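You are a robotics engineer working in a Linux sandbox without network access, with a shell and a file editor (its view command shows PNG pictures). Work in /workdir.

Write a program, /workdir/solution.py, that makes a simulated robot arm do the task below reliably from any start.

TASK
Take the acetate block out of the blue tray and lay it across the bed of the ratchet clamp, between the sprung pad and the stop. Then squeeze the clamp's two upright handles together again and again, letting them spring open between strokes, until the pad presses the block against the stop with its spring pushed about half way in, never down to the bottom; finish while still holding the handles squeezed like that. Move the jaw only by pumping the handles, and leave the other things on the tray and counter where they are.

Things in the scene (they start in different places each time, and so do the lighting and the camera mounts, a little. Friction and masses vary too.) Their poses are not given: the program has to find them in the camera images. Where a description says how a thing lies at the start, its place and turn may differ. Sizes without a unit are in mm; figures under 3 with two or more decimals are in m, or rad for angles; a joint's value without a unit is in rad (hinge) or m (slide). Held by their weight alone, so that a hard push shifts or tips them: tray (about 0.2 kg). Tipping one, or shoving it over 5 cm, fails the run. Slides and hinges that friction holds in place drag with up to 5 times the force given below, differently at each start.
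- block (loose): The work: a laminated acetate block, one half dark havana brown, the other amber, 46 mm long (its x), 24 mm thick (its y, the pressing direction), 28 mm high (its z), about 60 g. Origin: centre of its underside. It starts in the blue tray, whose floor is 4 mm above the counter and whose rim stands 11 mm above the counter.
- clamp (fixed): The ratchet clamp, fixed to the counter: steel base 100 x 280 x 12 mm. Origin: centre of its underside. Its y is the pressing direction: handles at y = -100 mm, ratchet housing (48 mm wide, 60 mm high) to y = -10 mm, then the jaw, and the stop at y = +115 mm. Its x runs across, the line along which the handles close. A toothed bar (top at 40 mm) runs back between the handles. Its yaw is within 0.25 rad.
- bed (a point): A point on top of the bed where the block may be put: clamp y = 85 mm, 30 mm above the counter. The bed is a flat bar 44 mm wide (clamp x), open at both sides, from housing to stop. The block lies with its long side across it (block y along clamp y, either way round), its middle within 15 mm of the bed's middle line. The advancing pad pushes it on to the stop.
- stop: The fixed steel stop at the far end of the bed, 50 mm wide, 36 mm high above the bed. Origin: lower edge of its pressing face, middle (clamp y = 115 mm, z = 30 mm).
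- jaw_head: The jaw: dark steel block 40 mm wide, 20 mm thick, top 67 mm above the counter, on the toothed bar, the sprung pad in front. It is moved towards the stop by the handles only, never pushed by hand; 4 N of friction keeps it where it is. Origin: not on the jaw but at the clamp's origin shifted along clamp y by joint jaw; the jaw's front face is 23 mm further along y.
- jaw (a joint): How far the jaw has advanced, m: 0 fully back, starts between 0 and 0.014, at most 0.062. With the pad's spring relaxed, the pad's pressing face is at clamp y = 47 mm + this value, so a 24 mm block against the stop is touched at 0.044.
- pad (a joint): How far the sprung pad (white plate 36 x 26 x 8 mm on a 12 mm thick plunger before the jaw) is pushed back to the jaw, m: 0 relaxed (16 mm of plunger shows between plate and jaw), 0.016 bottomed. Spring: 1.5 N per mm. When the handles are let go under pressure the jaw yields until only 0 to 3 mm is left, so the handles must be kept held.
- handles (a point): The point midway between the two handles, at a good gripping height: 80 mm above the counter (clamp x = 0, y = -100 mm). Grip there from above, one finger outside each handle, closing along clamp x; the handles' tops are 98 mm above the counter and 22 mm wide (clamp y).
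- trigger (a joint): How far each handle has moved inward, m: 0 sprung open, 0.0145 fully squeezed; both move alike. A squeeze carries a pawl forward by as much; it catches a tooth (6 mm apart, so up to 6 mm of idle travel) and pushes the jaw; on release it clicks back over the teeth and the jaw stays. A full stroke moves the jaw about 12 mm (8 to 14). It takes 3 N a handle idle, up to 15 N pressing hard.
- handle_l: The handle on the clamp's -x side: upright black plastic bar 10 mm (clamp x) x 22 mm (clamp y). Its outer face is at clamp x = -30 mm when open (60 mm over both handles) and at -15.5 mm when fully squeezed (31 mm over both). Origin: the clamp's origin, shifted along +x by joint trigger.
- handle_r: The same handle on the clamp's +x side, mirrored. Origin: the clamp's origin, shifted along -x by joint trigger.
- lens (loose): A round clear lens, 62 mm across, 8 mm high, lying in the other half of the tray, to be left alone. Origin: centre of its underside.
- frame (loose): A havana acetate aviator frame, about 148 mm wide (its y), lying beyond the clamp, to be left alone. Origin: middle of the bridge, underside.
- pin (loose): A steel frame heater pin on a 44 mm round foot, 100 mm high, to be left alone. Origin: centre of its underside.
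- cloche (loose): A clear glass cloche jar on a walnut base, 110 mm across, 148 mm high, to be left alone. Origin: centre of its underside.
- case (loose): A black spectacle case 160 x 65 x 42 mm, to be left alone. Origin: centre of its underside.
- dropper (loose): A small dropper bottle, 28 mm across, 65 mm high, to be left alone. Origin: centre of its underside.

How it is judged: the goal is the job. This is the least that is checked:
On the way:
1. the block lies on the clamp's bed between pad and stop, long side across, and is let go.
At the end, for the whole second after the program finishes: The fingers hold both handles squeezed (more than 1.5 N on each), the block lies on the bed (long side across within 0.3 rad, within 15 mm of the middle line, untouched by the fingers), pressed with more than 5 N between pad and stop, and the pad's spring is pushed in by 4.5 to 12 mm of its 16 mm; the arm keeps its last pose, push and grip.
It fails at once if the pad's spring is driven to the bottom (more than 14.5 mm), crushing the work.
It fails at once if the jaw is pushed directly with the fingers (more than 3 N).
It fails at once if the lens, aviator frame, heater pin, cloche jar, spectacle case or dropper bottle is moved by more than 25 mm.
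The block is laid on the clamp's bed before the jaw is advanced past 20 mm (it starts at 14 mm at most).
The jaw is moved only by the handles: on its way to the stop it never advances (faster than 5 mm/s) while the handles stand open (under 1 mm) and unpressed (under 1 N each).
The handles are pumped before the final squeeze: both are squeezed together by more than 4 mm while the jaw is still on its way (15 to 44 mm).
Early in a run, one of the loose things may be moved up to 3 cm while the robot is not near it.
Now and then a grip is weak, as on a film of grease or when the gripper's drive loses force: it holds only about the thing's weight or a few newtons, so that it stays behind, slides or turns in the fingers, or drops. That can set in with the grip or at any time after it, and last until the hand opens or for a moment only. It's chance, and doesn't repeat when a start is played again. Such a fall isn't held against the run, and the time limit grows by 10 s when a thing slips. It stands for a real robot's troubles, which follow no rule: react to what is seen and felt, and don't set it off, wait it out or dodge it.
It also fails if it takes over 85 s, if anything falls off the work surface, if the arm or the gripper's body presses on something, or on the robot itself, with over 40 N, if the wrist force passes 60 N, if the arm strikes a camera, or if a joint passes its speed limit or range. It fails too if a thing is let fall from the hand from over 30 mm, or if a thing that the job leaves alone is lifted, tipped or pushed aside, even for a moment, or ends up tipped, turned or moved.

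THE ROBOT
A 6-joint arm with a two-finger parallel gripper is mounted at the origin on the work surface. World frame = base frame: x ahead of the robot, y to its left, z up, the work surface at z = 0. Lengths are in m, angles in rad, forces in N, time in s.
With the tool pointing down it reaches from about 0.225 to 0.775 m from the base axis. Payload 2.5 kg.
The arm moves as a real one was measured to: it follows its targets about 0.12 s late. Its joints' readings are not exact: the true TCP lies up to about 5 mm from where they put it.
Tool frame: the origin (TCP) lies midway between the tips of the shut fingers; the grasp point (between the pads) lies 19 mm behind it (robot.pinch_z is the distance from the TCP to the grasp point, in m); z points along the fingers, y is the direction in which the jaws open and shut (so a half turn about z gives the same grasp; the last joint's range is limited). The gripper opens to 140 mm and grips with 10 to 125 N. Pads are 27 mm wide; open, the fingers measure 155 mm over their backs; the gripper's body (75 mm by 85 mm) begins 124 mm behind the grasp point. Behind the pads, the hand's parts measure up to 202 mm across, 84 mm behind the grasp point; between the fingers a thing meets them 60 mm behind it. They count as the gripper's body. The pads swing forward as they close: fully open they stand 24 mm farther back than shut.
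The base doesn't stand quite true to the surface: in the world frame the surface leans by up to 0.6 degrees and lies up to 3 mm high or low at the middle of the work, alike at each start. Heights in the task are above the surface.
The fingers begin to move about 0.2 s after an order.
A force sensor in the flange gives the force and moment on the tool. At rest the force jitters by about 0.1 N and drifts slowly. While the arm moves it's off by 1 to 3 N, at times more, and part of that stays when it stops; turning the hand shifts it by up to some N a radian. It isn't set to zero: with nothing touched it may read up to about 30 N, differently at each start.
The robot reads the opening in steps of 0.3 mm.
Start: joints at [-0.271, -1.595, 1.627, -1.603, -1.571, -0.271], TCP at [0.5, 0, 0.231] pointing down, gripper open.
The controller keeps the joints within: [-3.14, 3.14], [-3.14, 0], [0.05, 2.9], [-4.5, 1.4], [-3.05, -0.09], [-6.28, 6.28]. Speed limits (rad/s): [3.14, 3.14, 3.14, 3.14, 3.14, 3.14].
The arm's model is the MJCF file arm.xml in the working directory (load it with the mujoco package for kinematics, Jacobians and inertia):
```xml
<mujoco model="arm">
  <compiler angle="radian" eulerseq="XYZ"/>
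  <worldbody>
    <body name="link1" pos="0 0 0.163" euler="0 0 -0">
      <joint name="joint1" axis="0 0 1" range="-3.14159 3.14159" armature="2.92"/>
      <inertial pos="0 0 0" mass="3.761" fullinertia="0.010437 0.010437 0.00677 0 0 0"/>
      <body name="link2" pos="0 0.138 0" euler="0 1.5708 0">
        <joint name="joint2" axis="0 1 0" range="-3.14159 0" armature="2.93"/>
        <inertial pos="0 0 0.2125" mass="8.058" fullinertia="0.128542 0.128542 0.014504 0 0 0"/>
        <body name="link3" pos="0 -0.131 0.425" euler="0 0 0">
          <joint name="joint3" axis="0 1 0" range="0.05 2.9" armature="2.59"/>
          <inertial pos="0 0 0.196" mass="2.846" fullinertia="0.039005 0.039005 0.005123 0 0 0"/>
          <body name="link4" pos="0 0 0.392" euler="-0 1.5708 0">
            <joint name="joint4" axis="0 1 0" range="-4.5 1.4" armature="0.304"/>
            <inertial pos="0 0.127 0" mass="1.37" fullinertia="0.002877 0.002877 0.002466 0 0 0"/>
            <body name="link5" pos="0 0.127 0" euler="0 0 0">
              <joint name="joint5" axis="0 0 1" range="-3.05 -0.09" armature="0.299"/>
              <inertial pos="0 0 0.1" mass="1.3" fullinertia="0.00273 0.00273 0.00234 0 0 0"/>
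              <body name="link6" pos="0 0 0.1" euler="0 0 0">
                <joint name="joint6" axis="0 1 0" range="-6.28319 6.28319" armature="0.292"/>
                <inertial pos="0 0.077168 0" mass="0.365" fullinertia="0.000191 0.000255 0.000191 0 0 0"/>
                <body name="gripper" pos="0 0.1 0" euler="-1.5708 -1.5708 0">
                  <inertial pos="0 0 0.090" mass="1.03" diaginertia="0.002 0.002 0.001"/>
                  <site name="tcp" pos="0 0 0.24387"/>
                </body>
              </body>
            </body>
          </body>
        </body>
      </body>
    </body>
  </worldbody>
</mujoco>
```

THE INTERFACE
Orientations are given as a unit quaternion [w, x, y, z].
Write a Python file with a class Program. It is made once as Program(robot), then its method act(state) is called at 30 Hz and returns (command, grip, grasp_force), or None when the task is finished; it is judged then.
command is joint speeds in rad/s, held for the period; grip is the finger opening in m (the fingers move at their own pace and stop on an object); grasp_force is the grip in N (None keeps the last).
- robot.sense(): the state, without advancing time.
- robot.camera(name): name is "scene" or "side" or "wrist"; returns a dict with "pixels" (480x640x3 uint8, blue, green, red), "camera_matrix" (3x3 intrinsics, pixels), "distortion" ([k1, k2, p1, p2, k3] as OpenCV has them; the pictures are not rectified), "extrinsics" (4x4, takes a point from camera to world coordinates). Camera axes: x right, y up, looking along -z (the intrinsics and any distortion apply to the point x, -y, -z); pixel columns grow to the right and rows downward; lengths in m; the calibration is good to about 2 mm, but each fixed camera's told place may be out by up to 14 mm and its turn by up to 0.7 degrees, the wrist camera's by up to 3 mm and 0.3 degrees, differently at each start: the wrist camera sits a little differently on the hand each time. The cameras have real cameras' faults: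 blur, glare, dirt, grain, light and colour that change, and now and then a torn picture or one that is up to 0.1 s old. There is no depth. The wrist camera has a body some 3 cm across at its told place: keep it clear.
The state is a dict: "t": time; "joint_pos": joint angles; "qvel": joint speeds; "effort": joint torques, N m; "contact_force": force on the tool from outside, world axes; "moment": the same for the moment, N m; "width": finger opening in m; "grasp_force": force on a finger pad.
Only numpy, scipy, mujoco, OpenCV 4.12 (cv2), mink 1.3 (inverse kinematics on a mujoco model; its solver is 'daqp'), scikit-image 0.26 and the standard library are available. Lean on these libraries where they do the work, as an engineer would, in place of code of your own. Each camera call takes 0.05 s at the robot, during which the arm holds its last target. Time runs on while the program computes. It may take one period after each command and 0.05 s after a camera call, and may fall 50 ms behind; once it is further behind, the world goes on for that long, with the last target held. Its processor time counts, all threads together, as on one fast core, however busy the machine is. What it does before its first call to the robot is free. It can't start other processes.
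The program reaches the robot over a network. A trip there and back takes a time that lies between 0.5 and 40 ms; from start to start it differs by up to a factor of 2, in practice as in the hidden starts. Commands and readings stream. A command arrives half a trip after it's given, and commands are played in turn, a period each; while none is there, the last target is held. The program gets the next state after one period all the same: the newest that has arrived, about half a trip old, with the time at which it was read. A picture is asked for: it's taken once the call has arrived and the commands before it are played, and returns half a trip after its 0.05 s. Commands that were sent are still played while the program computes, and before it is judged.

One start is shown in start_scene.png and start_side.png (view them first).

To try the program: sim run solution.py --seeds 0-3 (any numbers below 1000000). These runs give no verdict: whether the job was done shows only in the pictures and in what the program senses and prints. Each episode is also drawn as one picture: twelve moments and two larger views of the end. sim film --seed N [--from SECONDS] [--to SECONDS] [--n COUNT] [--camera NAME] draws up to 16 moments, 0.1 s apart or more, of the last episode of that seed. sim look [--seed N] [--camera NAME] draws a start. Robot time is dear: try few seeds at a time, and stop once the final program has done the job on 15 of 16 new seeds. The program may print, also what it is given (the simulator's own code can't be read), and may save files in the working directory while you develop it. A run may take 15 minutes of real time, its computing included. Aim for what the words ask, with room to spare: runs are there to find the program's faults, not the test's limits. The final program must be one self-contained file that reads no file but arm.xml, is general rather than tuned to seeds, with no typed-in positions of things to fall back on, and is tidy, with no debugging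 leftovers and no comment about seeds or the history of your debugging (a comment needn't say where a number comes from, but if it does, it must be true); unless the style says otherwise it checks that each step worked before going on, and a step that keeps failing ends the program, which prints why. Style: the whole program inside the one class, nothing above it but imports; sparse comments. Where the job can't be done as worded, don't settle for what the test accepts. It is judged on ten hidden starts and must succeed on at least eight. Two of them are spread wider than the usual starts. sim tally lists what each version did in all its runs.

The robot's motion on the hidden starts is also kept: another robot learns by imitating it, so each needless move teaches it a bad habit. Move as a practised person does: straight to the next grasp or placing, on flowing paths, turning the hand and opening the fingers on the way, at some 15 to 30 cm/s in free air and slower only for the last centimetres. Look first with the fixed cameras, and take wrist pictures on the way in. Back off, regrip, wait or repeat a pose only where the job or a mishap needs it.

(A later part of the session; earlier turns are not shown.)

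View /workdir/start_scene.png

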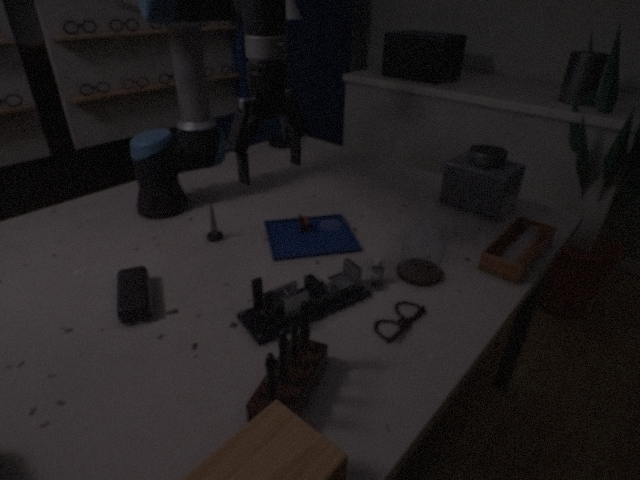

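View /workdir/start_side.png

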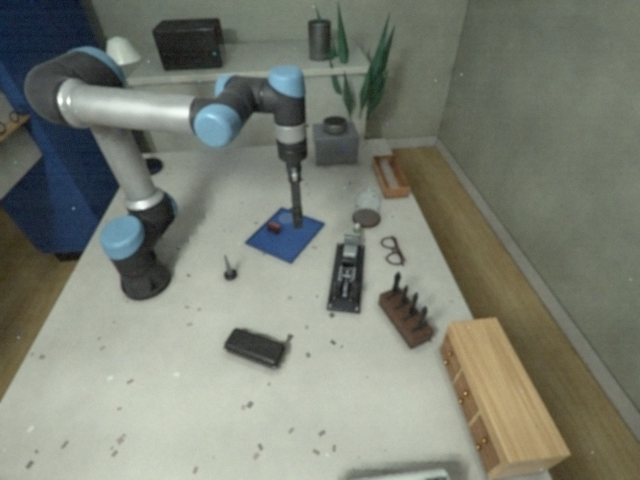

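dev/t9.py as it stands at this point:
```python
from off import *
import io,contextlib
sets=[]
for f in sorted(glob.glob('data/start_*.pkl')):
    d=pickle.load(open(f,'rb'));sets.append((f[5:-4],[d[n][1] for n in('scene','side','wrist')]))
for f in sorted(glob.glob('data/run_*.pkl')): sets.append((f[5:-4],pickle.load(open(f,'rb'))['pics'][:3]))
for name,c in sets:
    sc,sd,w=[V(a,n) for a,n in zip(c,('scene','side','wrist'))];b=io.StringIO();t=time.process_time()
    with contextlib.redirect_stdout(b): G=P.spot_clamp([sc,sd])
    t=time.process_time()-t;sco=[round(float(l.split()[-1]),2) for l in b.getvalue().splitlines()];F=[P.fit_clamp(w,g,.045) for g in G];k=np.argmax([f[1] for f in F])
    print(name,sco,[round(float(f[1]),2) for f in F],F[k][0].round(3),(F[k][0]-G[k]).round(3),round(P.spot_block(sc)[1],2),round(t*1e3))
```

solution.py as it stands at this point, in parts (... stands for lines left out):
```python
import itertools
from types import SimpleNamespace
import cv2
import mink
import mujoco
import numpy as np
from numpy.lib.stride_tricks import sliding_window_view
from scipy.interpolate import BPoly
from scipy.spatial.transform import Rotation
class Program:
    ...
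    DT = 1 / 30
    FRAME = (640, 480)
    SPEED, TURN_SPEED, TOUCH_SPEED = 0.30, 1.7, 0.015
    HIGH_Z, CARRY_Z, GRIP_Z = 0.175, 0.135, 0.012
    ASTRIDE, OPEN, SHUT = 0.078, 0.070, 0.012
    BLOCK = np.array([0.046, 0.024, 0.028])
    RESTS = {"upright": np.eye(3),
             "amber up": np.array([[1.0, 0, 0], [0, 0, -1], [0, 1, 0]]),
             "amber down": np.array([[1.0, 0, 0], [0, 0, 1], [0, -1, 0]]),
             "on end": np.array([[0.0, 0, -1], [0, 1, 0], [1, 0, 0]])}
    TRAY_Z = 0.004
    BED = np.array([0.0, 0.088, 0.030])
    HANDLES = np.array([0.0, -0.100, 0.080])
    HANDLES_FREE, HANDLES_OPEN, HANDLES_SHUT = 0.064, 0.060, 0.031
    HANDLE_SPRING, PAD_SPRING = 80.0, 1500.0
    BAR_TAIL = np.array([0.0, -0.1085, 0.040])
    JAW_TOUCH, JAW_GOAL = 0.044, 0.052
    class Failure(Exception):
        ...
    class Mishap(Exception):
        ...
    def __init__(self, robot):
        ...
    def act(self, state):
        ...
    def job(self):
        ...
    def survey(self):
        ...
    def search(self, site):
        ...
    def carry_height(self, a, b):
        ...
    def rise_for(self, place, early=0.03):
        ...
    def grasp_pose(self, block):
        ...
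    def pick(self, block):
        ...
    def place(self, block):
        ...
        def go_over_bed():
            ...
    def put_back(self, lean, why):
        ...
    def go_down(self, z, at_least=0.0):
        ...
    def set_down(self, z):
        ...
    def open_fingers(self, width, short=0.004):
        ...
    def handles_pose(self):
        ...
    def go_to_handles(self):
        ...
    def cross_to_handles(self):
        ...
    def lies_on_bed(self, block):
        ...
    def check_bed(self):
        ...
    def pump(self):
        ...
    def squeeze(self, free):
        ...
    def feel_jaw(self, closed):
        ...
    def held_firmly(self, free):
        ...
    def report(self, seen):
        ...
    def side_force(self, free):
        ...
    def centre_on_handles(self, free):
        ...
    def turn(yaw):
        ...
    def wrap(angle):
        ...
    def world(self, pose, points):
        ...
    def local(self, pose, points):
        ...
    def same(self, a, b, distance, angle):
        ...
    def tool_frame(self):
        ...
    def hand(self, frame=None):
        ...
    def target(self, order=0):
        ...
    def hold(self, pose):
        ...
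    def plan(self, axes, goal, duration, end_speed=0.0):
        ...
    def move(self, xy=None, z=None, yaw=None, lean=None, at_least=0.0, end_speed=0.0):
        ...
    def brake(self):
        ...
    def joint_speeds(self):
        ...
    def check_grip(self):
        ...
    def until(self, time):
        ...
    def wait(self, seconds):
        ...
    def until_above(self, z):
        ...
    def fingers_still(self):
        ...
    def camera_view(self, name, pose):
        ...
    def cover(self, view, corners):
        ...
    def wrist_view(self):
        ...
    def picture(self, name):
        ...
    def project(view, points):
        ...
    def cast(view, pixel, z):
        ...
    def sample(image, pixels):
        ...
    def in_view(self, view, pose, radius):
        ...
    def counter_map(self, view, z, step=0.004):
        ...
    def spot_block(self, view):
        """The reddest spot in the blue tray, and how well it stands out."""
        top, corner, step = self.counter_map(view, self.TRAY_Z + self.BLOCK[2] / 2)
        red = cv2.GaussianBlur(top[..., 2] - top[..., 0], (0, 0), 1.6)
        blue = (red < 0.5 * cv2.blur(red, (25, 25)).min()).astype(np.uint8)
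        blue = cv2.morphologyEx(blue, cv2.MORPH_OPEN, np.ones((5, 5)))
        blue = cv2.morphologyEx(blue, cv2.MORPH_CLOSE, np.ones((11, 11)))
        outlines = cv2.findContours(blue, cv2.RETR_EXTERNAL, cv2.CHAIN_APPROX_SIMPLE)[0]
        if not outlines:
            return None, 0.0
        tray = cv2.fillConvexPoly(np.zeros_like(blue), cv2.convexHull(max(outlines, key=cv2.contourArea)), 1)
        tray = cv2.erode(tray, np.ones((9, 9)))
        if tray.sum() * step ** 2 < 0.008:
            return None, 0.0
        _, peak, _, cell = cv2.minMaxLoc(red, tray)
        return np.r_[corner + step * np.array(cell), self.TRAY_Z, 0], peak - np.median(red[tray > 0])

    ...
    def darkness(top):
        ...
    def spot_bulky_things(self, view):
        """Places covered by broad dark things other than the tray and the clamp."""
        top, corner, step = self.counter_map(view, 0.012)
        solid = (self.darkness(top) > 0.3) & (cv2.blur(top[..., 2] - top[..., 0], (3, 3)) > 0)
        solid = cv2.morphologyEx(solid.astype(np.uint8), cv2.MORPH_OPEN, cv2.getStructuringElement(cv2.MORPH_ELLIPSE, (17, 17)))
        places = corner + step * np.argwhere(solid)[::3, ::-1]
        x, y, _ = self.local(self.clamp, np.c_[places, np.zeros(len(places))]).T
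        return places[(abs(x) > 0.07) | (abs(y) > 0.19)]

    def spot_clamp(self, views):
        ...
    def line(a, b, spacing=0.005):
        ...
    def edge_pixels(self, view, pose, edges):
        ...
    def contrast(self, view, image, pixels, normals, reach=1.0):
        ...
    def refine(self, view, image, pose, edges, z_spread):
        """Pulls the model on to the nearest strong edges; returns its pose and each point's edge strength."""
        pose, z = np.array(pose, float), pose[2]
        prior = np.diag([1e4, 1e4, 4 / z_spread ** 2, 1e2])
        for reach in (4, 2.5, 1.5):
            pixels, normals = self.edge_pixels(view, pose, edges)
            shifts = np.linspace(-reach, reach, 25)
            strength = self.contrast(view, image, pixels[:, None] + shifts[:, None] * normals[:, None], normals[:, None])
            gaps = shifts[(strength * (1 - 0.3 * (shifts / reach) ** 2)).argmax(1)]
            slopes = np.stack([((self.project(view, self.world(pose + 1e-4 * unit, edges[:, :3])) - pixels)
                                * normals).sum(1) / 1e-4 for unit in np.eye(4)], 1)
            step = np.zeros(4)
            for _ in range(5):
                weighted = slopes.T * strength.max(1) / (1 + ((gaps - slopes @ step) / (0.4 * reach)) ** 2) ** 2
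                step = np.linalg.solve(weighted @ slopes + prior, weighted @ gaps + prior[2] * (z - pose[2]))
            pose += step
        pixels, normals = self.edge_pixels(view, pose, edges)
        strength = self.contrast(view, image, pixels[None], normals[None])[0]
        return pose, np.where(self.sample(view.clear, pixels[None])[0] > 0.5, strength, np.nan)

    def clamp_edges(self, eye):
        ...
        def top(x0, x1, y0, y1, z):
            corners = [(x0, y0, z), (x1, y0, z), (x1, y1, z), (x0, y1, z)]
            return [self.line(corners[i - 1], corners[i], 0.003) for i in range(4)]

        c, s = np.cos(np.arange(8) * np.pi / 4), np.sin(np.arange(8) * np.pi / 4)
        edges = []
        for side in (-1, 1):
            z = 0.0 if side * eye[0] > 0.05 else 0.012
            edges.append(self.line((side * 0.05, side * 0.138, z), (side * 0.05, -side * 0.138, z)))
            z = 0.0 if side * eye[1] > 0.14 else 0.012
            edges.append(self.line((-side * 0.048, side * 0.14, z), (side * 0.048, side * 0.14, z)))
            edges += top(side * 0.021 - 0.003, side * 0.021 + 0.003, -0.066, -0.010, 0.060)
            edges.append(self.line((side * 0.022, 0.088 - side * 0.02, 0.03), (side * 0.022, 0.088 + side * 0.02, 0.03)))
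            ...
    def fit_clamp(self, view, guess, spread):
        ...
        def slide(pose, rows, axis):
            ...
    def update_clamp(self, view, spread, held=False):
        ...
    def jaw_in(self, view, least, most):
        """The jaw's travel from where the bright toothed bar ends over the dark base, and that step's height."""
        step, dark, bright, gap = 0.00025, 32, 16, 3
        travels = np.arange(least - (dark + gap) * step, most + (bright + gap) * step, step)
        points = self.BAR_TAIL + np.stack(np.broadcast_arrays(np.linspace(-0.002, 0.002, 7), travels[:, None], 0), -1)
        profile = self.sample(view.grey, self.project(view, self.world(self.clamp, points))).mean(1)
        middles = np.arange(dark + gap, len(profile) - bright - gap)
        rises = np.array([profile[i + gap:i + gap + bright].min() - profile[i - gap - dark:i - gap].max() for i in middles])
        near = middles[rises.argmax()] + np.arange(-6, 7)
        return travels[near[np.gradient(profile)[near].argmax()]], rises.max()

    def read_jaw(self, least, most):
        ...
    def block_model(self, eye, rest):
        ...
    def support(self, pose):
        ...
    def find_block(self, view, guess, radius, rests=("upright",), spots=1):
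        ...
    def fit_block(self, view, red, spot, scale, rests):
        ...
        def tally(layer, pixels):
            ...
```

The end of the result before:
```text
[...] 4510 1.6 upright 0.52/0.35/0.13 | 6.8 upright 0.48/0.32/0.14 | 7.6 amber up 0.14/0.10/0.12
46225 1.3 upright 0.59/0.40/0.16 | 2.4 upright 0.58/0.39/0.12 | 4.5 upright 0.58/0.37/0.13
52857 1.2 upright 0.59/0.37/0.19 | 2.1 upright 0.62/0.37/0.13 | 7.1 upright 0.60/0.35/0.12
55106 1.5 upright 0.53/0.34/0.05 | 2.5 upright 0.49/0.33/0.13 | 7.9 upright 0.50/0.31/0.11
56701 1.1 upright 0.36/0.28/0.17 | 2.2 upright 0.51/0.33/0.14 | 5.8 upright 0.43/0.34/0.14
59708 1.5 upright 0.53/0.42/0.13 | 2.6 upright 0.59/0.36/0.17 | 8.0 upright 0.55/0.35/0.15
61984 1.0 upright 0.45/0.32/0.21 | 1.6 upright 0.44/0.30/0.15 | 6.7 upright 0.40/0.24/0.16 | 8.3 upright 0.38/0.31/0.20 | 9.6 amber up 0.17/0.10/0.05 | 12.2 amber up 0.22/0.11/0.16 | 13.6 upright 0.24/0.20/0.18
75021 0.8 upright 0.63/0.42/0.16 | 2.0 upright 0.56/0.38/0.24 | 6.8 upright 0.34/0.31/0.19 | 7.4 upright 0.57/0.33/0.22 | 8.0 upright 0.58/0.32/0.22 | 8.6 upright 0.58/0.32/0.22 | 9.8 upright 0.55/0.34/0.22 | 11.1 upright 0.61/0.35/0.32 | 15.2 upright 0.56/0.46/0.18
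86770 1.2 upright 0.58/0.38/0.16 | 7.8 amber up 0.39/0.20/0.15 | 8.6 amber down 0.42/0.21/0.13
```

```bash
cd /workdir; python dev/mk.py; sim run dev/late.py --seeds 21,24,26,25 | grep -v 'printed\|cand\|wrist \[\|stroke\| clamp '
```

```text
seed 21: ran (21.44 s, 0.24 s of it while the program computed)
  peaks (forces smoothed over 0.04 s; joint_speed as a share of its limit): {'wrist_N': 20.53, 'joint_speed': 0.64}
    0.82 block (array([0.64  , 0.2532, 0.0042, 4.3116]), 'upright', 0.63)
    2.04 block (array([0.6368, 0.2546, 0.0043, 4.2719]), 'upright', 0.56)
    Trying again: the block slipped from the fingers.
    6.31 block (array([0.4517, 0.0814, 0.0011, 5.9853]), 'upright', 0.51)
    7.47 block (array([0.4141, 0.0899, 0.0011, 6.124 ]), 'upright', 0.52)
    8.12 block (array([ 0.4134,  0.0894,  0.0009, -0.1176]), 'upright', 0.59)
    12.12 block (array([0.5377, 0.0468, 0.0283, 6.043 ]), 'upright', 0.57)
    weak in the final hold, jaw 0.05139885415329165
    Holding the handles with 11 N; the pad is in by 7.5 mm as felt, 7.5 mm as seen.
    log 75021 t 20.0917
seed 24: ran (16.88 s, 0.26 s of it while the program computed)
  peaks (forces smoothed over 0.04 s; joint_speed as a share of its limit): {'wrist_N': 19.62, 'joint_speed': 0.41}
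    0.00 block (array([0.5543, 0.2176, 0.0022, 0.2353]), 'upright', 0.43)
    2.12 block (array([0.5471, 0.218 , 0.002 , 0.2379]), 'upright', 0.5)
    Trying again: the block slipped from the fingers.
    6.12 block (array([ 0.6101, -0.0491,  0.0273,  0.0054]), 'upright', 0.6)
    weak in the final hold, jaw 0.0513694884398392
    Holding the handles with 13 N; the pad is in by 7.4 mm as felt, 7.3 mm as seen.
    log 17308 t 15.5333
seed 26: ran (22.03 s, 0.55 s of it while the program computed)
  peaks (forces smoothed over 0.04 s; joint_speed as a share of its limit): {'wrist_N': 20.85, 'joint_speed': 0.66}
    0.98 block (array([0.4597, 0.1485, 0.0026, 4.2438]), 'upright', 0.45)
    1.60 block (array([0.4614, 0.1502, 0.0027, 4.2061]), 'upright', 0.44)
    Trying again: the block slipped from the fingers.
    6.08 block (array([ 0.39  , -0.069 ,  0.0012, -0.0236]), 'upright', 0.3)
    7.54 block (array([ 0.3716, -0.0712,  0.0011,  0.0313]), 'upright', 0.38)
    8.69 block (array([ 0.371 , -0.0716,  0.0011,  0.0073]), 'upright', 0.44)
    12.82 block (array([ 0.4815, -0.0853,  0.0283, -0.0244]), 'upright', 0.49)
    weak in the final hold, jaw 0.05172807063001842
    Holding the handles with 10 N; the pad is in by 7.4 mm as felt, 7.0 mm as seen.
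    log 61984 t 20.6833
seed 25: ran (25.09 s, 0.83 s of it while the program computed)
  peaks (forces smoothed over 0.04 s; joint_speed as a share of its limit): {'wrist_N': 22.63, 'joint_speed': 0.3}
    0.00 block (array([0.5333, 0.2774, 0.002 , 3.0121]), 'upright', 0.53)
    1.86 block (array([0.5301, 0.277 , 0.0019, 3.0132]), 'upright', 0.55)
    Trying again: the block slipped from the fingers.
    6.06 block (array([ 0.457 , -0.0655,  0.0264,  0.2408]), 'on end', 0.2)
    7.58 block (array([ 0.3354, -0.0515, -0.0028,  3.1592]), 'upright', 0.56)
    8.73 block (array([ 0.3357, -0.052 , -0.0028,  3.1467]), 'upright', 0.55)
    Trying again: the block slipped from the fingers.
    10.78 block (array([ 0.3332, -0.0522, -0.0028,  3.148 ]), 'upright', 0.58)
    11.30 block (array([ 0.3332, -0.052 , -0.0028,  3.1462]), 'upright', 0.52)
    15.70 block (array([ 0.4467, -0.025 ,  0.028 ,  3.2393]), 'upright', 0.6)
    weak in the final hold, jaw 0.051383642360094024
    Holding the handles with 12 N; the pad is in by 7.3 mm as felt, 7.8 mm as seen.
    log 13356 t 23.7417
seed 21 drawn, picture: /workdir/pics/film_46_21.png
seed 24 drawn, picture: /workdir/pics/film_46_24.png
seed 25 drawn, picture: /workdir/pics/film_46_25.png
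seed 26 drawn, picture: /workdir/pics/film_46_26.png
4 run
```

```bash
cd /workdir; cp solution.py dev/solution_dev.py; sed -i '/# DEV$/d' solution.py; awk 'length>120{print FILENAME": "FNR}' solution.py; sed -n 1,470p solution.py
```

```text
solution.py: 288
solution.py: 608
solution.py: 664
solution.py: 691
solution.py: 732
import itertools
from types import SimpleNamespace

import cv2
import mink
import mujoco
import numpy as np
from numpy.lib.stride_tricks import sliding_window_view
from scipy.interpolate import BPoly
from scipy.spatial.transform import Rotation


class Program:
    """Lays the block on the clamp's bed, then pumps the handles until the pad is half way in.

    A hand pose is (x, y, z, yaw, lean) of the TCP; a positive lean lowers the wrist camera.
    A thing's pose is (x, y, z, yaw). The steps of the job are generators that yield once a period.
    """

    DT = 1 / 30
    FRAME = (640, 480)
    SPEED, TURN_SPEED, TOUCH_SPEED = 0.30, 1.7, 0.015
    HIGH_Z, CARRY_Z, GRIP_Z = 0.175, 0.135, 0.012
    ASTRIDE, OPEN, SHUT = 0.078, 0.070, 0.012

    BLOCK = np.array([0.046, 0.024, 0.028])
    RESTS = {"upright": np.eye(3),
             "amber up": np.array([[1.0, 0, 0], [0, 0, -1], [0, 1, 0]]),
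             "amber down": np.array([[1.0, 0, 0], [0, 0, 1], [0, -1, 0]]),
             "on end": np.array([[0.0, 0, -1], [0, 1, 0], [1, 0, 0]])}
    TRAY_Z = 0.004
    BED = np.array([0.0, 0.088, 0.030])
    HANDLES = np.array([0.0, -0.100, 0.080])
    HANDLES_FREE, HANDLES_OPEN, HANDLES_SHUT = 0.064, 0.060, 0.031
    HANDLE_SPRING, PAD_SPRING = 80.0, 1500.0
    BAR_TAIL = np.array([0.0, -0.1085, 0.040])
    JAW_TOUCH, JAW_GOAL = 0.044, 0.052

    class Failure(Exception):
        """The job can't go on."""

    class Mishap(Exception):
        """The block isn't where it should be; the arguments say why and where to look for it."""

    def __init__(self, robot):
        cv2.setNumThreads(1)
        self.robot = robot
        model = mujoco.MjModel.from_xml_path("arm.xml")
        self.ordered, self.measured = mink.Configuration(model), mink.Configuration(model)
        self.task = mink.FrameTask("tcp", "site", position_cost=1.0, orientation_cost=0.3)
        self.limits = [mink.ConfigurationLimit(model)]
        self.lenses = {}
        self.clock = 0.0
        self.grip, self.force = 0.14, 15.0
        self.held_width = None
        self.off_centre = 0.0
        self.steps = self.job()

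    def act(self, state):
        self.state = state
        try:
            next(self.steps)
        except StopIteration:
            return None
        except self.Failure as why:
            print(f"Stopped: {why}.")
            return None
        self.clock += self.DT
        return self.joint_speeds(), self.grip, self.force

    # The job

    def job(self):
        self.ordered.update(self.state["joint_pos"])
        self.mount = None
        self.paths = [None] * 5
        self.hold(np.r_[self.hand(), 0.0])
        block = self.survey()
        for _ in range(6):
            try:
                if block.rest is None:
                    block = yield from self.search(block.pose)
                    if self.lies_on_bed(block):
                        yield from self.cross_to_handles()
                        break
                block = yield from self.pick(block)
                yield from self.place(block)
                break
            except self.Mishap as mishap:
                why, site = mishap.args
                print(f"Trying again: {why}.")
                block = SimpleNamespace(pose=np.r_[site[:2], 0, 0], rest=None)
                self.held_width = None
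                self.brake()
        else:
            raise self.Failure(f"the block can't be laid on the bed, as {why}")
        yield from self.pump()

    def survey(self):
        """Finds the block and the clamp with the fixed cameras, and refines what the wrist camera sees too."""
        for _ in range(4):
            scene, side = self.picture("scene"), self.picture("side")
            self.home, block_quality = self.spot_block(scene)
            if block_quality < 0.22:
                self.home, block_quality = self.spot_block(side)
            self.clamp_guesses = self.spot_clamp([scene, side])
            if block_quality > 0.22 and self.clamp_guesses:
                break
        else:
            raise self.Failure("the fixed cameras don't show the block in its tray and the clamp")
        view = self.picture("wrist")
        self.clamp, self.clamp_refined = self.clamp_guesses[0], False
        for guess in self.clamp_guesses:
            pose, quality = self.fit_clamp(view, guess, 0.045)
            if quality > 0.33:
                self.clamp, self.clamp_refined = pose, True
                break
        self.bulky = self.spot_bulky_things(side)
        block = SimpleNamespace(pose=self.home, rest="upright", quality=0.0)
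        if self.in_view(view, self.home, 0.03):
            return self.find_block(view, self.home, 0.05) or block
        return block

    def search(self, site):
        """Looks for a lost block, first from where the hand is, then from higher up."""
        self.grip = self.OPEN
        ahead = self.turn(self.goal[3])[:2, 0]
        yield from self.until(self.move(z=max(self.goal[2], self.support(site) + 0.07)))
        yield from self.until(self.move(lean=0.0) if self.goal[4] else 0.0)
        looks = (site, None, None), (site, 0.05, 0.2), (site, 0.16, 0.24), (self.home, 0.05, 0.2), (site, -0.06, 0.24)
        for place, back, z in looks:
            if z:
                self.move(z=z)
                yield from self.until_above(self.HIGH_Z - 0.01)
                self.move(xy=place[:2] - back * ahead)
            yield from self.until(self.ends.max() + 0.15)
            block = self.find_block(self.picture("wrist"), place, 0.25 if z else 0.15, self.RESTS, spots=4)
            if block and block.quality > 0.35:
                return block
        raise self.Failure("the block is lost")

    def carry_height(self, a, b):
        """Low, unless something bulky such as the cloche stands near the way from a to b."""
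        way = np.linspace(a[:2], b[:2], 20)
        near = (np.linalg.norm(self.bulky[:, None] - way, axis=2) < 0.085).any()
        return self.HIGH_Z if near else self.CARRY_Z

    def rise_for(self, place, early=0.03):
        """Rises until it is safe to set off for a place."""
        height = self.carry_height(self.goal, place)
        self.move(z=height)
        yield from self.until_above(height - early)
        return height

    def grasp_pose(self, block):
        """Fingers on the block's ends, turned so that the hand has least to turn on its way to the bed."""
        across = self.clamp[3] + np.pi / 2
        middle = (self.goal[3] + across) / 2
        yaw = block.pose[3] + (0 if block.rest == "on end" else np.pi / 2)
        yaw = middle + self.wrap(yaw - middle)
        point = block.pose[:3] + [0, 0, 0.028 if block.rest == "on end" else self.GRIP_Z]
        if self.support(block.pose) > self.clamp[2] + 0.02:
            overhang = max(0.0, self.local(self.clamp, point)[1] - self.BED[1] - 0.003)
            point -= overhang * self.turn(self.clamp[3])[:, 1]
        return np.r_[point, yaw, 0.35 if block.rest.startswith("amber") else 0.0]

    def pick(self, block):
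        self.grip = self.OPEN
        if np.linalg.norm(block.pose[:2] - self.goal[:2]) > 0.04:
            height = yield from self.rise_for(block.pose)
            self.move(xy=block.pose[:2], z=height)
        while not block.quality:
            yield from self.wait(0.15)
            arrived = self.clock > self.ends.max() + 0.3
            if arrived or self.in_view(self.wrist_view(), block.pose, 0.03):
                block = self.find_block(self.picture("wrist"), block.pose, 0.07) or block
                if arrived and not block.quality:
                    raise self.Mishap("the block isn't where it was seen", block.pose)

        grasp = self.grasp_pose(block)
        over = self.move(xy=grasp[:2], yaw=grasp[3], lean=grasp[4])
        yield from self.until(over - 0.55)
        self.move(z=grasp[2], at_least=over - self.clock + 0.7)
        yield from self.until(over - 0.05)
        for _ in range(5):
            seen = self.find_block(self.picture("wrist"), block.pose, 0.05, [block.rest])
            agreed = seen and self.same(seen.pose, block.pose, 0.010, 0.2)
            block = seen or block
            grasp = self.grasp_pose(block)
            grasp[3] = self.goal[3] + self.wrap(grasp[3] - self.goal[3])
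            if agreed:
                break
            self.move(z=grasp[2] + 0.06)
            yield from self.until(self.move(xy=grasp[:2], yaw=grasp[3]) + 0.1)
        else:
            raise self.Mishap("the block can't be made out", block.pose)
        self.move(xy=grasp[:2], yaw=grasp[3])
        down = self.move(z=grasp[2])
        free = self.state["contact_force"]
        while self.clock < down - 0.05:
            if self.state["contact_force"][2] - free[2] > 15:
                raise self.Mishap("the fingers met something", block.pose)
            yield

        self.grip = self.SHUT
        yield from self.fingers_still()
        width = self.BLOCK[1 if block.rest == "on end" else 0]
        if abs(self.state["width"] - width) > 0.005:
            yield from self.open_fingers(self.OPEN, 0.015)
            raise self.Mishap("the fingers didn't close on the block", block.pose)
        self.held_width = self.state["width"]
        return block

    def place(self, block):
        """Lays the block on the bed. One that lay on its side is rolled upright on the way."""
        if block.rest == "on end":
            yield from self.put_back(-0.7, "the block stood on end")
        in_tray = np.linalg.norm(block.pose[:2] - self.home[:2]) < 0.06
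        yield from self.rise_for(self.world(self.clamp, self.BED), early=0.075 if in_tray else 0.03)

        def go_over_bed():
            return self.move(xy=self.world(self.clamp, self.BED)[:2], yaw=self.clamp[3] + np.pi / 2, lean=0.0)

        over = go_over_bed()
        yield from self.until(over - 0.55)
        if block.rest == "upright" and self.clamp_refined:
            self.go_down(self.clamp[2] + self.BED[2] + self.GRIP_Z, at_least=1.15)
        yield from self.until(over - 0.1)
        for look in range(1, 9):
            before = self.world(self.clamp, self.BED)
            seen = self.update_clamp(self.picture("wrist"), 0.045, held=True)
            if seen and np.linalg.norm(self.world(self.clamp, self.BED) - before) < 0.011:
                break
            self.clamp_refined |= seen
            self.move(z=self.CARRY_Z - 0.02 if self.clamp_refined else self.HIGH_Z)
            if not self.clamp_refined and look % 2 == 0:
                self.clamp = self.clamp_guesses[look // 2 % len(self.clamp_guesses)]
            yield from self.until(go_over_bed() + 0.1)
        else:
            raise self.Failure("the wrist camera can't make out the clamp")
        self.check_grip()
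        if abs(self.state["width"] - self.held_width) > 0.005:
            yield from self.put_back(0.0, "the block has turned in the fingers")
        go_over_bed()
        if block.rest == "upright":
            yield from self.set_down(self.clamp[2] + self.BED[2] + self.GRIP_Z)
        else:
            yield from self.until(self.move(lean=-0.8) - 0.3)
            yield from self.set_down(self.clamp[2] + self.BED[2] + 0.019)
        yield from self.check_bed()

    def put_back(self, lean, why):
        """Sets a badly held block down where it first lay, to be picked up afresh."""
        yield from self.rise_for(self.home)
        yield from self.until(self.move(xy=self.home[:2], yaw=0.0 if lean else None, lean=lean))
        yield from self.set_down(self.home[2] + (0.028 if lean else 0.018))
        raise self.Mishap(why, self.home)

    def go_down(self, z, at_least=0.0):
        return self.move(z=z + 0.005, end_speed=-self.TOUCH_SPEED, at_least=at_least)

    def set_down(self, z):
        """Lowers the block, which should touch with the TCP near z, until it is borne, then lets go."""
        slow = self.go_down(z)
        lifts = []
        while self.target()[2] > z - 0.008:
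            lifts.append(self.state["contact_force"][2])
            jump = lifts[-1] - np.median(lifts[-12:-2] or lifts)
            if jump > (3 if self.clock > slow else 6) and self.hand()[2] < z + 0.02:
                break
            self.check_grip()
            yield
        pose = self.target()
        pose[2] = self.hand()[2] + 0.0003
        self.hold(pose)
        yield from self.open_fingers(self.ASTRIDE, 0.015)

    def open_fingers(self, width, short=0.004):
        self.held_width, self.grip = None, width
        deadline = self.clock + 2.0
        while self.state["width"] < width - short:
            if self.clock > deadline:
                raise self.Failure("the fingers don't open")
            yield

    def handles_pose(self):
        yaw = self.clamp[3] + np.pi / 2
        return np.r_[self.world(self.clamp, self.HANDLES) - self.turn(yaw) @ [0, self.off_centre, self.robot.pinch_z], yaw]

    def go_to_handles(self):
        pose = self.handles_pose()
        return self.move(xy=pose[:2], z=pose[2], yaw=pose[3])

    def cross_to_handles(self):
        self.grip = self.ASTRIDE
        pose = self.handles_pose()
        yield from self.rise_for(pose)
        yield from self.until(self.move(xy=pose[:2], yaw=pose[3]))
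        self.update_clamp(self.picture("wrist"), 0.02)

    def lies_on_bed(self, block):
        x, y, _ = self.local(self.clamp, block.pose[:3])
        square = abs(self.wrap(block.pose[3] - self.clamp[3])) < 0.2
        return block.rest == "upright" and block.sure and square and abs(x) < 0.010 and 0.058 < y < 0.107

    def check_bed(self):
        """Sets off for the handles, the open fingers astride the clamp, and sees how the block lies."""
        if self.goal[4]:
            yield from self.until(self.move(z=self.clamp[2] + 0.07, lean=0.0))
        bed, let_go = np.r_[self.world(self.clamp, self.BED), 0], self.goal[:4].copy()
        self.go_to_handles()
        yield from self.wait(0.17)
        for _ in range(3):
            view, before = self.picture("wrist"), self.handles_pose()
            if self.update_clamp(view, 0.015) and abs(self.local(before, self.handles_pose()[:3])[1]) < 0.004:
                block = self.find_block(view, bed, 0.035)
                if not block or block.quality < 0.47:
                    block = self.find_block(view, bed, 0.035, self.RESTS)
                if block and self.lies_on_bed(block):
                    # The fingers left the block on their middle line, so an offset is the camera's error.
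                    self.off_centre = np.clip(self.local(let_go, block.pose[:3])[1], -0.004, 0.004)
                    return
            yield from self.until(self.brake() + 0.1)
        raise self.Mishap("the block doesn't lie properly on the bed", bed)

    def pump(self):
        yield from self.until(self.go_to_handles())
        self.grip, self.force = self.HANDLES_FREE + 0.004, 28.0
        self.jaw, self.drags = self.read_jaw(0.0, 0.015) or 0.014, []
        if abs(self.local(self.goal, self.handles_pose()[:3])[1]) > 0.003:
            yield from self.until(self.go_to_handles())
        yield from self.wait(0.07)
        free, wasted, doubted = self.state["contact_force"], 0, False
        for _ in range(16):
            wasted = 0 if (yield from self.squeeze(free)) else wasted + 1
            if self.jaw > self.JAW_GOAL - 0.002 and (yield from self.held_firmly(free)):
                seen = self.read_jaw(self.JAW_TOUCH, self.JAW_TOUCH + 0.016)
                if doubted or not seen or seen > self.JAW_TOUCH + 0.005:
                    return self.report(seen)
                doubted = True
            if wasted == 4:
                break
            self.grip = self.HANDLES_FREE
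            if self.jaw < self.JAW_TOUCH:
                self.jaw = self.read_jaw(self.jaw - 0.003, self.jaw + 0.001) or self.jaw
            yield from self.open_fingers(self.HANDLES_FREE)
        raise self.Failure("pumping the handles doesn't bring the pad half way in")

    def squeeze(self, free):
        """One stroke, to the handles' end or until the pad is half way in; true if it pushed the jaw."""
        rate = 0.07 if self.jaw < self.JAW_TOUCH - 0.002 else 0.05
        if self.jaw > self.JAW_TOUCH + 0.0035:
            # Let go under pressure, the jaw may or may not have yielded: feel for it slowly.
            self.jaw, rate = self.JAW_TOUCH + 0.0035, 0.012
        width, moved, pushed = self.state["width"], self.clock, False
        while self.clock < moved + 0.6 and width > self.HANDLES_SHUT - 0.0005:
            # The fingers obey late, so the order never runs further ahead than the jaw may still go.
            aim = max(width - 2 * max(self.JAW_GOAL - self.jaw, 0.001), self.HANDLES_SHUT - 0.002)
            self.grip = max(self.grip - rate * self.DT, min(aim, self.grip + 0.002))
            self.centre_on_handles(free)
            yield
            closed, width = width - self.state["width"], self.state["width"]
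            if closed > 0:
                moved = self.clock
                if width < self.HANDLES_OPEN and self.state["grasp_force"] > 3.6:
                    pushed = True
                    self.feel_jaw(closed)
                    if self.jaw > self.JAW_GOAL - 0.0007:
                        break
        return pushed

    def feel_jaw(self, closed):
        """Follows the jaw by the fingers' travel, and the pad's spring by the force above the jaw's drag."""
        width, pinch = self.state["width"], self.state["grasp_force"]
        self.jaw += max(min(closed, width + closed - self.HANDLES_SHUT), 0.0) / 2
        if width > self.HANDLES_SHUT + 0.0002:
            load = 2 * pinch - self.HANDLE_SPRING * (self.HANDLES_OPEN - width)
            if self.jaw < self.JAW_TOUCH - 0.003 and width < 0.040:
                self.drags.append(load)
            pad = (load - np.median(self.drags)) / self.PAD_SPRING if len(self.drags) > 2 else -1.0
            if pad > 0.002 or (pad > -0.002 and self.jaw > self.JAW_TOUCH + 0.002):
                self.jaw += min(0.6 * (self.JAW_TOUCH + max(pad, 0.0) - self.jaw), 0.0025)

    def held_firmly(self, free):
        """Evens out the two fingers' forces; false if the grip gives way meanwhile."""
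        width = self.state["width"]
        for period in range(45):
            self.centre_on_handles(free)
            yield
            pinch = self.state["grasp_force"]
            if self.state["width"] > width + 0.001 or pinch < 4:
                return False
            if period > 7 and abs(self.side_force(free)) < 0.6 * pinch:
                return True
        return False

    def report(self, seen):
        sight = "not seen" if seen is None else f"{1e3 * (seen - self.JAW_TOUCH):.1f} mm as seen"
        print(f"Holding the handles with {self.state['grasp_force']:.0f} N; "
              f"the pad is in by {1e3 * (self.jaw - self.JAW_TOUCH):.1f} mm as felt, {sight}.")

    def side_force(self, free):
        return (self.state["contact_force"] - free) @ self.turn(self.clamp[3])[:, 0]

    def centre_on_handles(self, free):
        """Gives way sideways so that both handles are pressed alike."""
        push = self.side_force(free)
        if self.state["grasp_force"] > 1 and abs(push) > 2:
            pose = self.goal.copy()
            pose[:3] += self.turn(self.clamp[3])[:, 0] * np.clip(0.0005 * push, -0.008, 0.008) * self.DT
            self.hold(pose)

    # Motion: each coordinate follows a minimum-jerk path that can be planned anew at any time.

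    @staticmethod
    def turn(yaw):
        c, s = np.cos(yaw), np.sin(yaw)
        return np.array([[c, -s, 0], [s, c, 0], [0, 0, 1]])

    @staticmethod
    def wrap(angle):
        return (angle + np.pi / 2) % np.pi - np.pi / 2

    def world(self, pose, points):
        return np.asarray(points) @ self.turn(pose[3]).T + pose[:3]

    def local(self, pose, points):
        return (np.asarray(points) - pose[:3]) @ self.turn(pose[3])

    def same(self, a, b, distance, angle):
        return np.linalg.norm(a[:2] - b[:2]) < distance and abs(self.wrap(a[3] - b[3])) < angle

    def tool_frame(self):
        self.measured.update(self.state["joint_pos"])
        return self.measured.get_transform_frame_to_world("tcp", "site").as_matrix()

    def hand(self, frame=None):
        frame = self.tool_frame() if frame is None else frame
        return np.r_[frame[:3, 3], np.arctan2(frame[0, 1], -frame[1, 1])]

    def target(self, order=0):
        late = self.clock - self.ends
        beyond = (self.goal + self.end_speeds * late, self.end_speeds, np.zeros(5))[order]
        return np.array([path(self.clock, order) if t < 0 else rest for path, t, rest in zip(self.paths, late, beyond)])

    def hold(self, pose):
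        self.goal, self.ends, self.end_speeds = pose, np.full(5, self.clock), np.zeros(5)

    def plan(self, axes, goal, duration, end_speed=0.0):
        now = np.array([self.target(order) for order in range(3)])
        for axis in axes:
            self.goal[axis], self.ends[axis], self.end_speeds[axis] = goal[axis], self.clock + duration, end_speed
            self.paths[axis] = BPoly.from_derivatives([self.clock, self.ends[axis]],
                                                      [now[:, axis], [goal[axis], end_speed, 0.0]])
        return self.clock + duration

    def move(self, xy=None, z=None, yaw=None, lean=None, at_least=0.0, end_speed=0.0):
        """Sends the named coordinates to new goals and returns the time at which they arrive."""
        goal, axes = self.goal.copy(), []
        for named, value in (([0, 1], xy), ([2], z), ([3], yaw), ([4], lean)):
            if value is not None:
                goal[named] = value
                axes += named
        running = self.ends[axes].max() - self.clock
        way = np.minimum(abs(goal - self.goal), abs(goal - self.target())) if running > 0 else abs(goal - self.target())
        way *= np.isin(range(5), axes)
        length, angle = np.linalg.norm(way[:3]), max(way[3], 2 * way[4])
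        duration = max(1.875 * length / self.SPEED, 2.5 * np.sqrt(length), 1.875 * angle / self.TURN_SPEED,
                       0.9 * np.sqrt(angle), running, at_least, 0.2)
        return self.plan(axes, goal, duration, end_speed)
```

```bash
cd /workdir; python - <<'E'
s=open('solution.py').read()
def rep(a,b):
    global s
    assert s.count(a)==1,a
    s=s.replace(a,b)
rep('''        self.mount = None
        self.paths = [None] * 5
''','')
rep('''        self.lenses = {}
''','''        self.lenses, self.mount = {}, None
        self.paths = [None] * 5
''')
rep('''    def hand(self, frame=None):
        frame = self.tool_frame() if frame is None else frame
''','''    def hand(self):
        frame = self.tool_frame()
''')
rep('if tray.sum() * step ** 2 < 0.008:','if not 0.008 < tray.sum() * step ** 2 < 0.05:')
rep('''        return np.r_[self.world(self.clamp, self.HANDLES) - self.turn(yaw) @ [0, self.off_centre, self.robot.pinch_z], yaw]''','''        offset = self.turn(yaw) @ [0, self.off_centre, self.robot.pinch_z]
        return np.r_[self.world(self.clamp, self.HANDLES) - offset, yaw]''')
rep('''        solid = cv2.morphologyEx(solid.astype(np.uint8), cv2.MORPH_OPEN, cv2.getStructuringElement(cv2.MORPH_ELLIPSE, (17, 17)))''','''        disc = cv2.getStructuringElement(cv2.MORPH_ELLIPSE, (17, 17))
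        solid = cv2.morphologyEx(solid.astype(np.uint8), cv2.MORPH_OPEN, disc)''')
rep('''            strength = self.contrast(view, image, pixels[:, None] + shifts[:, None] * normals[:, None], normals[:, None])''','''            across = pixels[:, None] + shifts[:, None] * normals[:, None]
            strength = self.contrast(view, image, across, normals[:, None])''')
rep('''            edges.append(self.line((side * 0.022, 0.088 - side * 0.02, 0.03), (side * 0.022, 0.088 + side * 0.02, 0.03)))''','''            edges.append(self.line(self.BED + [side * 0.022, -side * 0.02, 0], self.BED + [side * 0.022, side * 0.02, 0]))''')
rep('''edges.append(self.line(self.BED + [side * 0.022, -side * 0.02, 0], self.BED + [side * 0.022, side * 0.02, 0]))''','''edges.append(self.line(*(self.BED + side * np.array([[0.022, -0.02, 0], [0.022, 0.02, 0]]))))''')
rep('''        rises = np.array([profile[i + gap:i + gap + bright].min() - profile[i - gap - dark:i - gap].max() for i in middles])''','''        rises = np.array([profile[i + gap:][:bright].min() - profile[:i - gap][-dark:].max() for i in middles])''')
rep('''    def pump(self):
''','''    def pump(self):
        """Pumps by feel; pictures of the toothed bar correct the count and check the result."""
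''')
open('solution.py','w').write(s)
E
awk 'length>120{print FILENAME": "FNR}' solution.py; python dev/t9.py 2>&1 | awk '{print $(NF-1)}' | sort | head -3; sim run solution.py --seeds 100-107 | grep -v printed
```

```text
0.33
0.33
0.39
seed 100: ran (15.3 s)
  peaks (forces smoothed over 0.04 s; joint_speed as a share of its limit): {'wrist_N': 19.84, 'joint_speed': 0.61}
    Holding the handles with 21 N; the pad is in by 6.7 mm as felt, 6.8 mm as seen.
seed 101: ran (14.03 s)
  peaks (forces smoothed over 0.04 s; joint_speed as a share of its limit): {'wrist_N': 22.66, 'joint_speed': 0.52}
    Holding the handles with 21 N; the pad is in by 6.9 mm as felt, 7.5 mm as seen.
seed 102: ran (13.97 s, 0.12 s of it while the program computed)
  peaks (forces smoothed over 0.04 s; joint_speed as a share of its limit): {'wrist_N': 23.83, 'joint_speed': 0.33}
    Holding the handles with 22 N; the pad is in by 7.3 mm as felt, 7.3 mm as seen.
seed 103: ran (17.43 s, 0.07 s of it while the program computed)
  peaks (forces smoothed over 0.04 s; joint_speed as a share of its limit): {'wrist_N': 20.32, 'joint_speed': 0.29}
    Holding the handles with 19 N; the pad is in by 7.1 mm as felt, 7.0 mm as seen.
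seed 104: ran (13.35 s)
  peaks (forces smoothed over 0.04 s; joint_speed as a share of its limit): {'wrist_N': 20.73, 'joint_speed': 0.39}
    Holding the handles with 11 N; the pad is in by 7.4 mm as felt, 7.5 mm as seen.
seed 105: ran (17.6 s)
  peaks (forces smoothed over 0.04 s; joint_speed as a share of its limit): {'wrist_N': 20.76, 'joint_speed': 0.73}
    Holding the handles with 22 N; the pad is in by 7.1 mm as felt, 7.0 mm as seen.
seed 106: ran (14.02 s)
  peaks (forces smoothed over 0.04 s; joint_speed as a share of its limit): {'wrist_N': 20.58, 'joint_speed': 0.46}
    Holding the handles with 14 N; the pad is in by 7.6 mm as felt, 7.5 mm as seen.
seed 107: ran (16.53 s)
  peaks (forces smoothed over 0.04 s; joint_speed as a share of its limit): {'wrist_N': 21.98, 'joint_speed': 0.55}
    Holding the handles with 22 N; the pad is in by 6.7 mm as felt, 6.5 mm as seen.
seed 100 drawn, picture: /workdir/pics/film_54_100.png
seed 101 drawn, picture: /workdir/pics/film_54_101.png
seed 102 drawn, picture: /workdir/pics/film_54_102.png
seed 103 drawn, picture: /workdir/pics/film_54_103.png
seed 104 drawn, picture: /workdir/pics/film_54_104.png
seed 105 drawn, picture: /workdir/pics/film_54_105.png
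seed 106 drawn, picture: /workdir/pics/film_54_106.png
seed 107 drawn, picture: /workdir/pics/film_54_107.png
8 run
```

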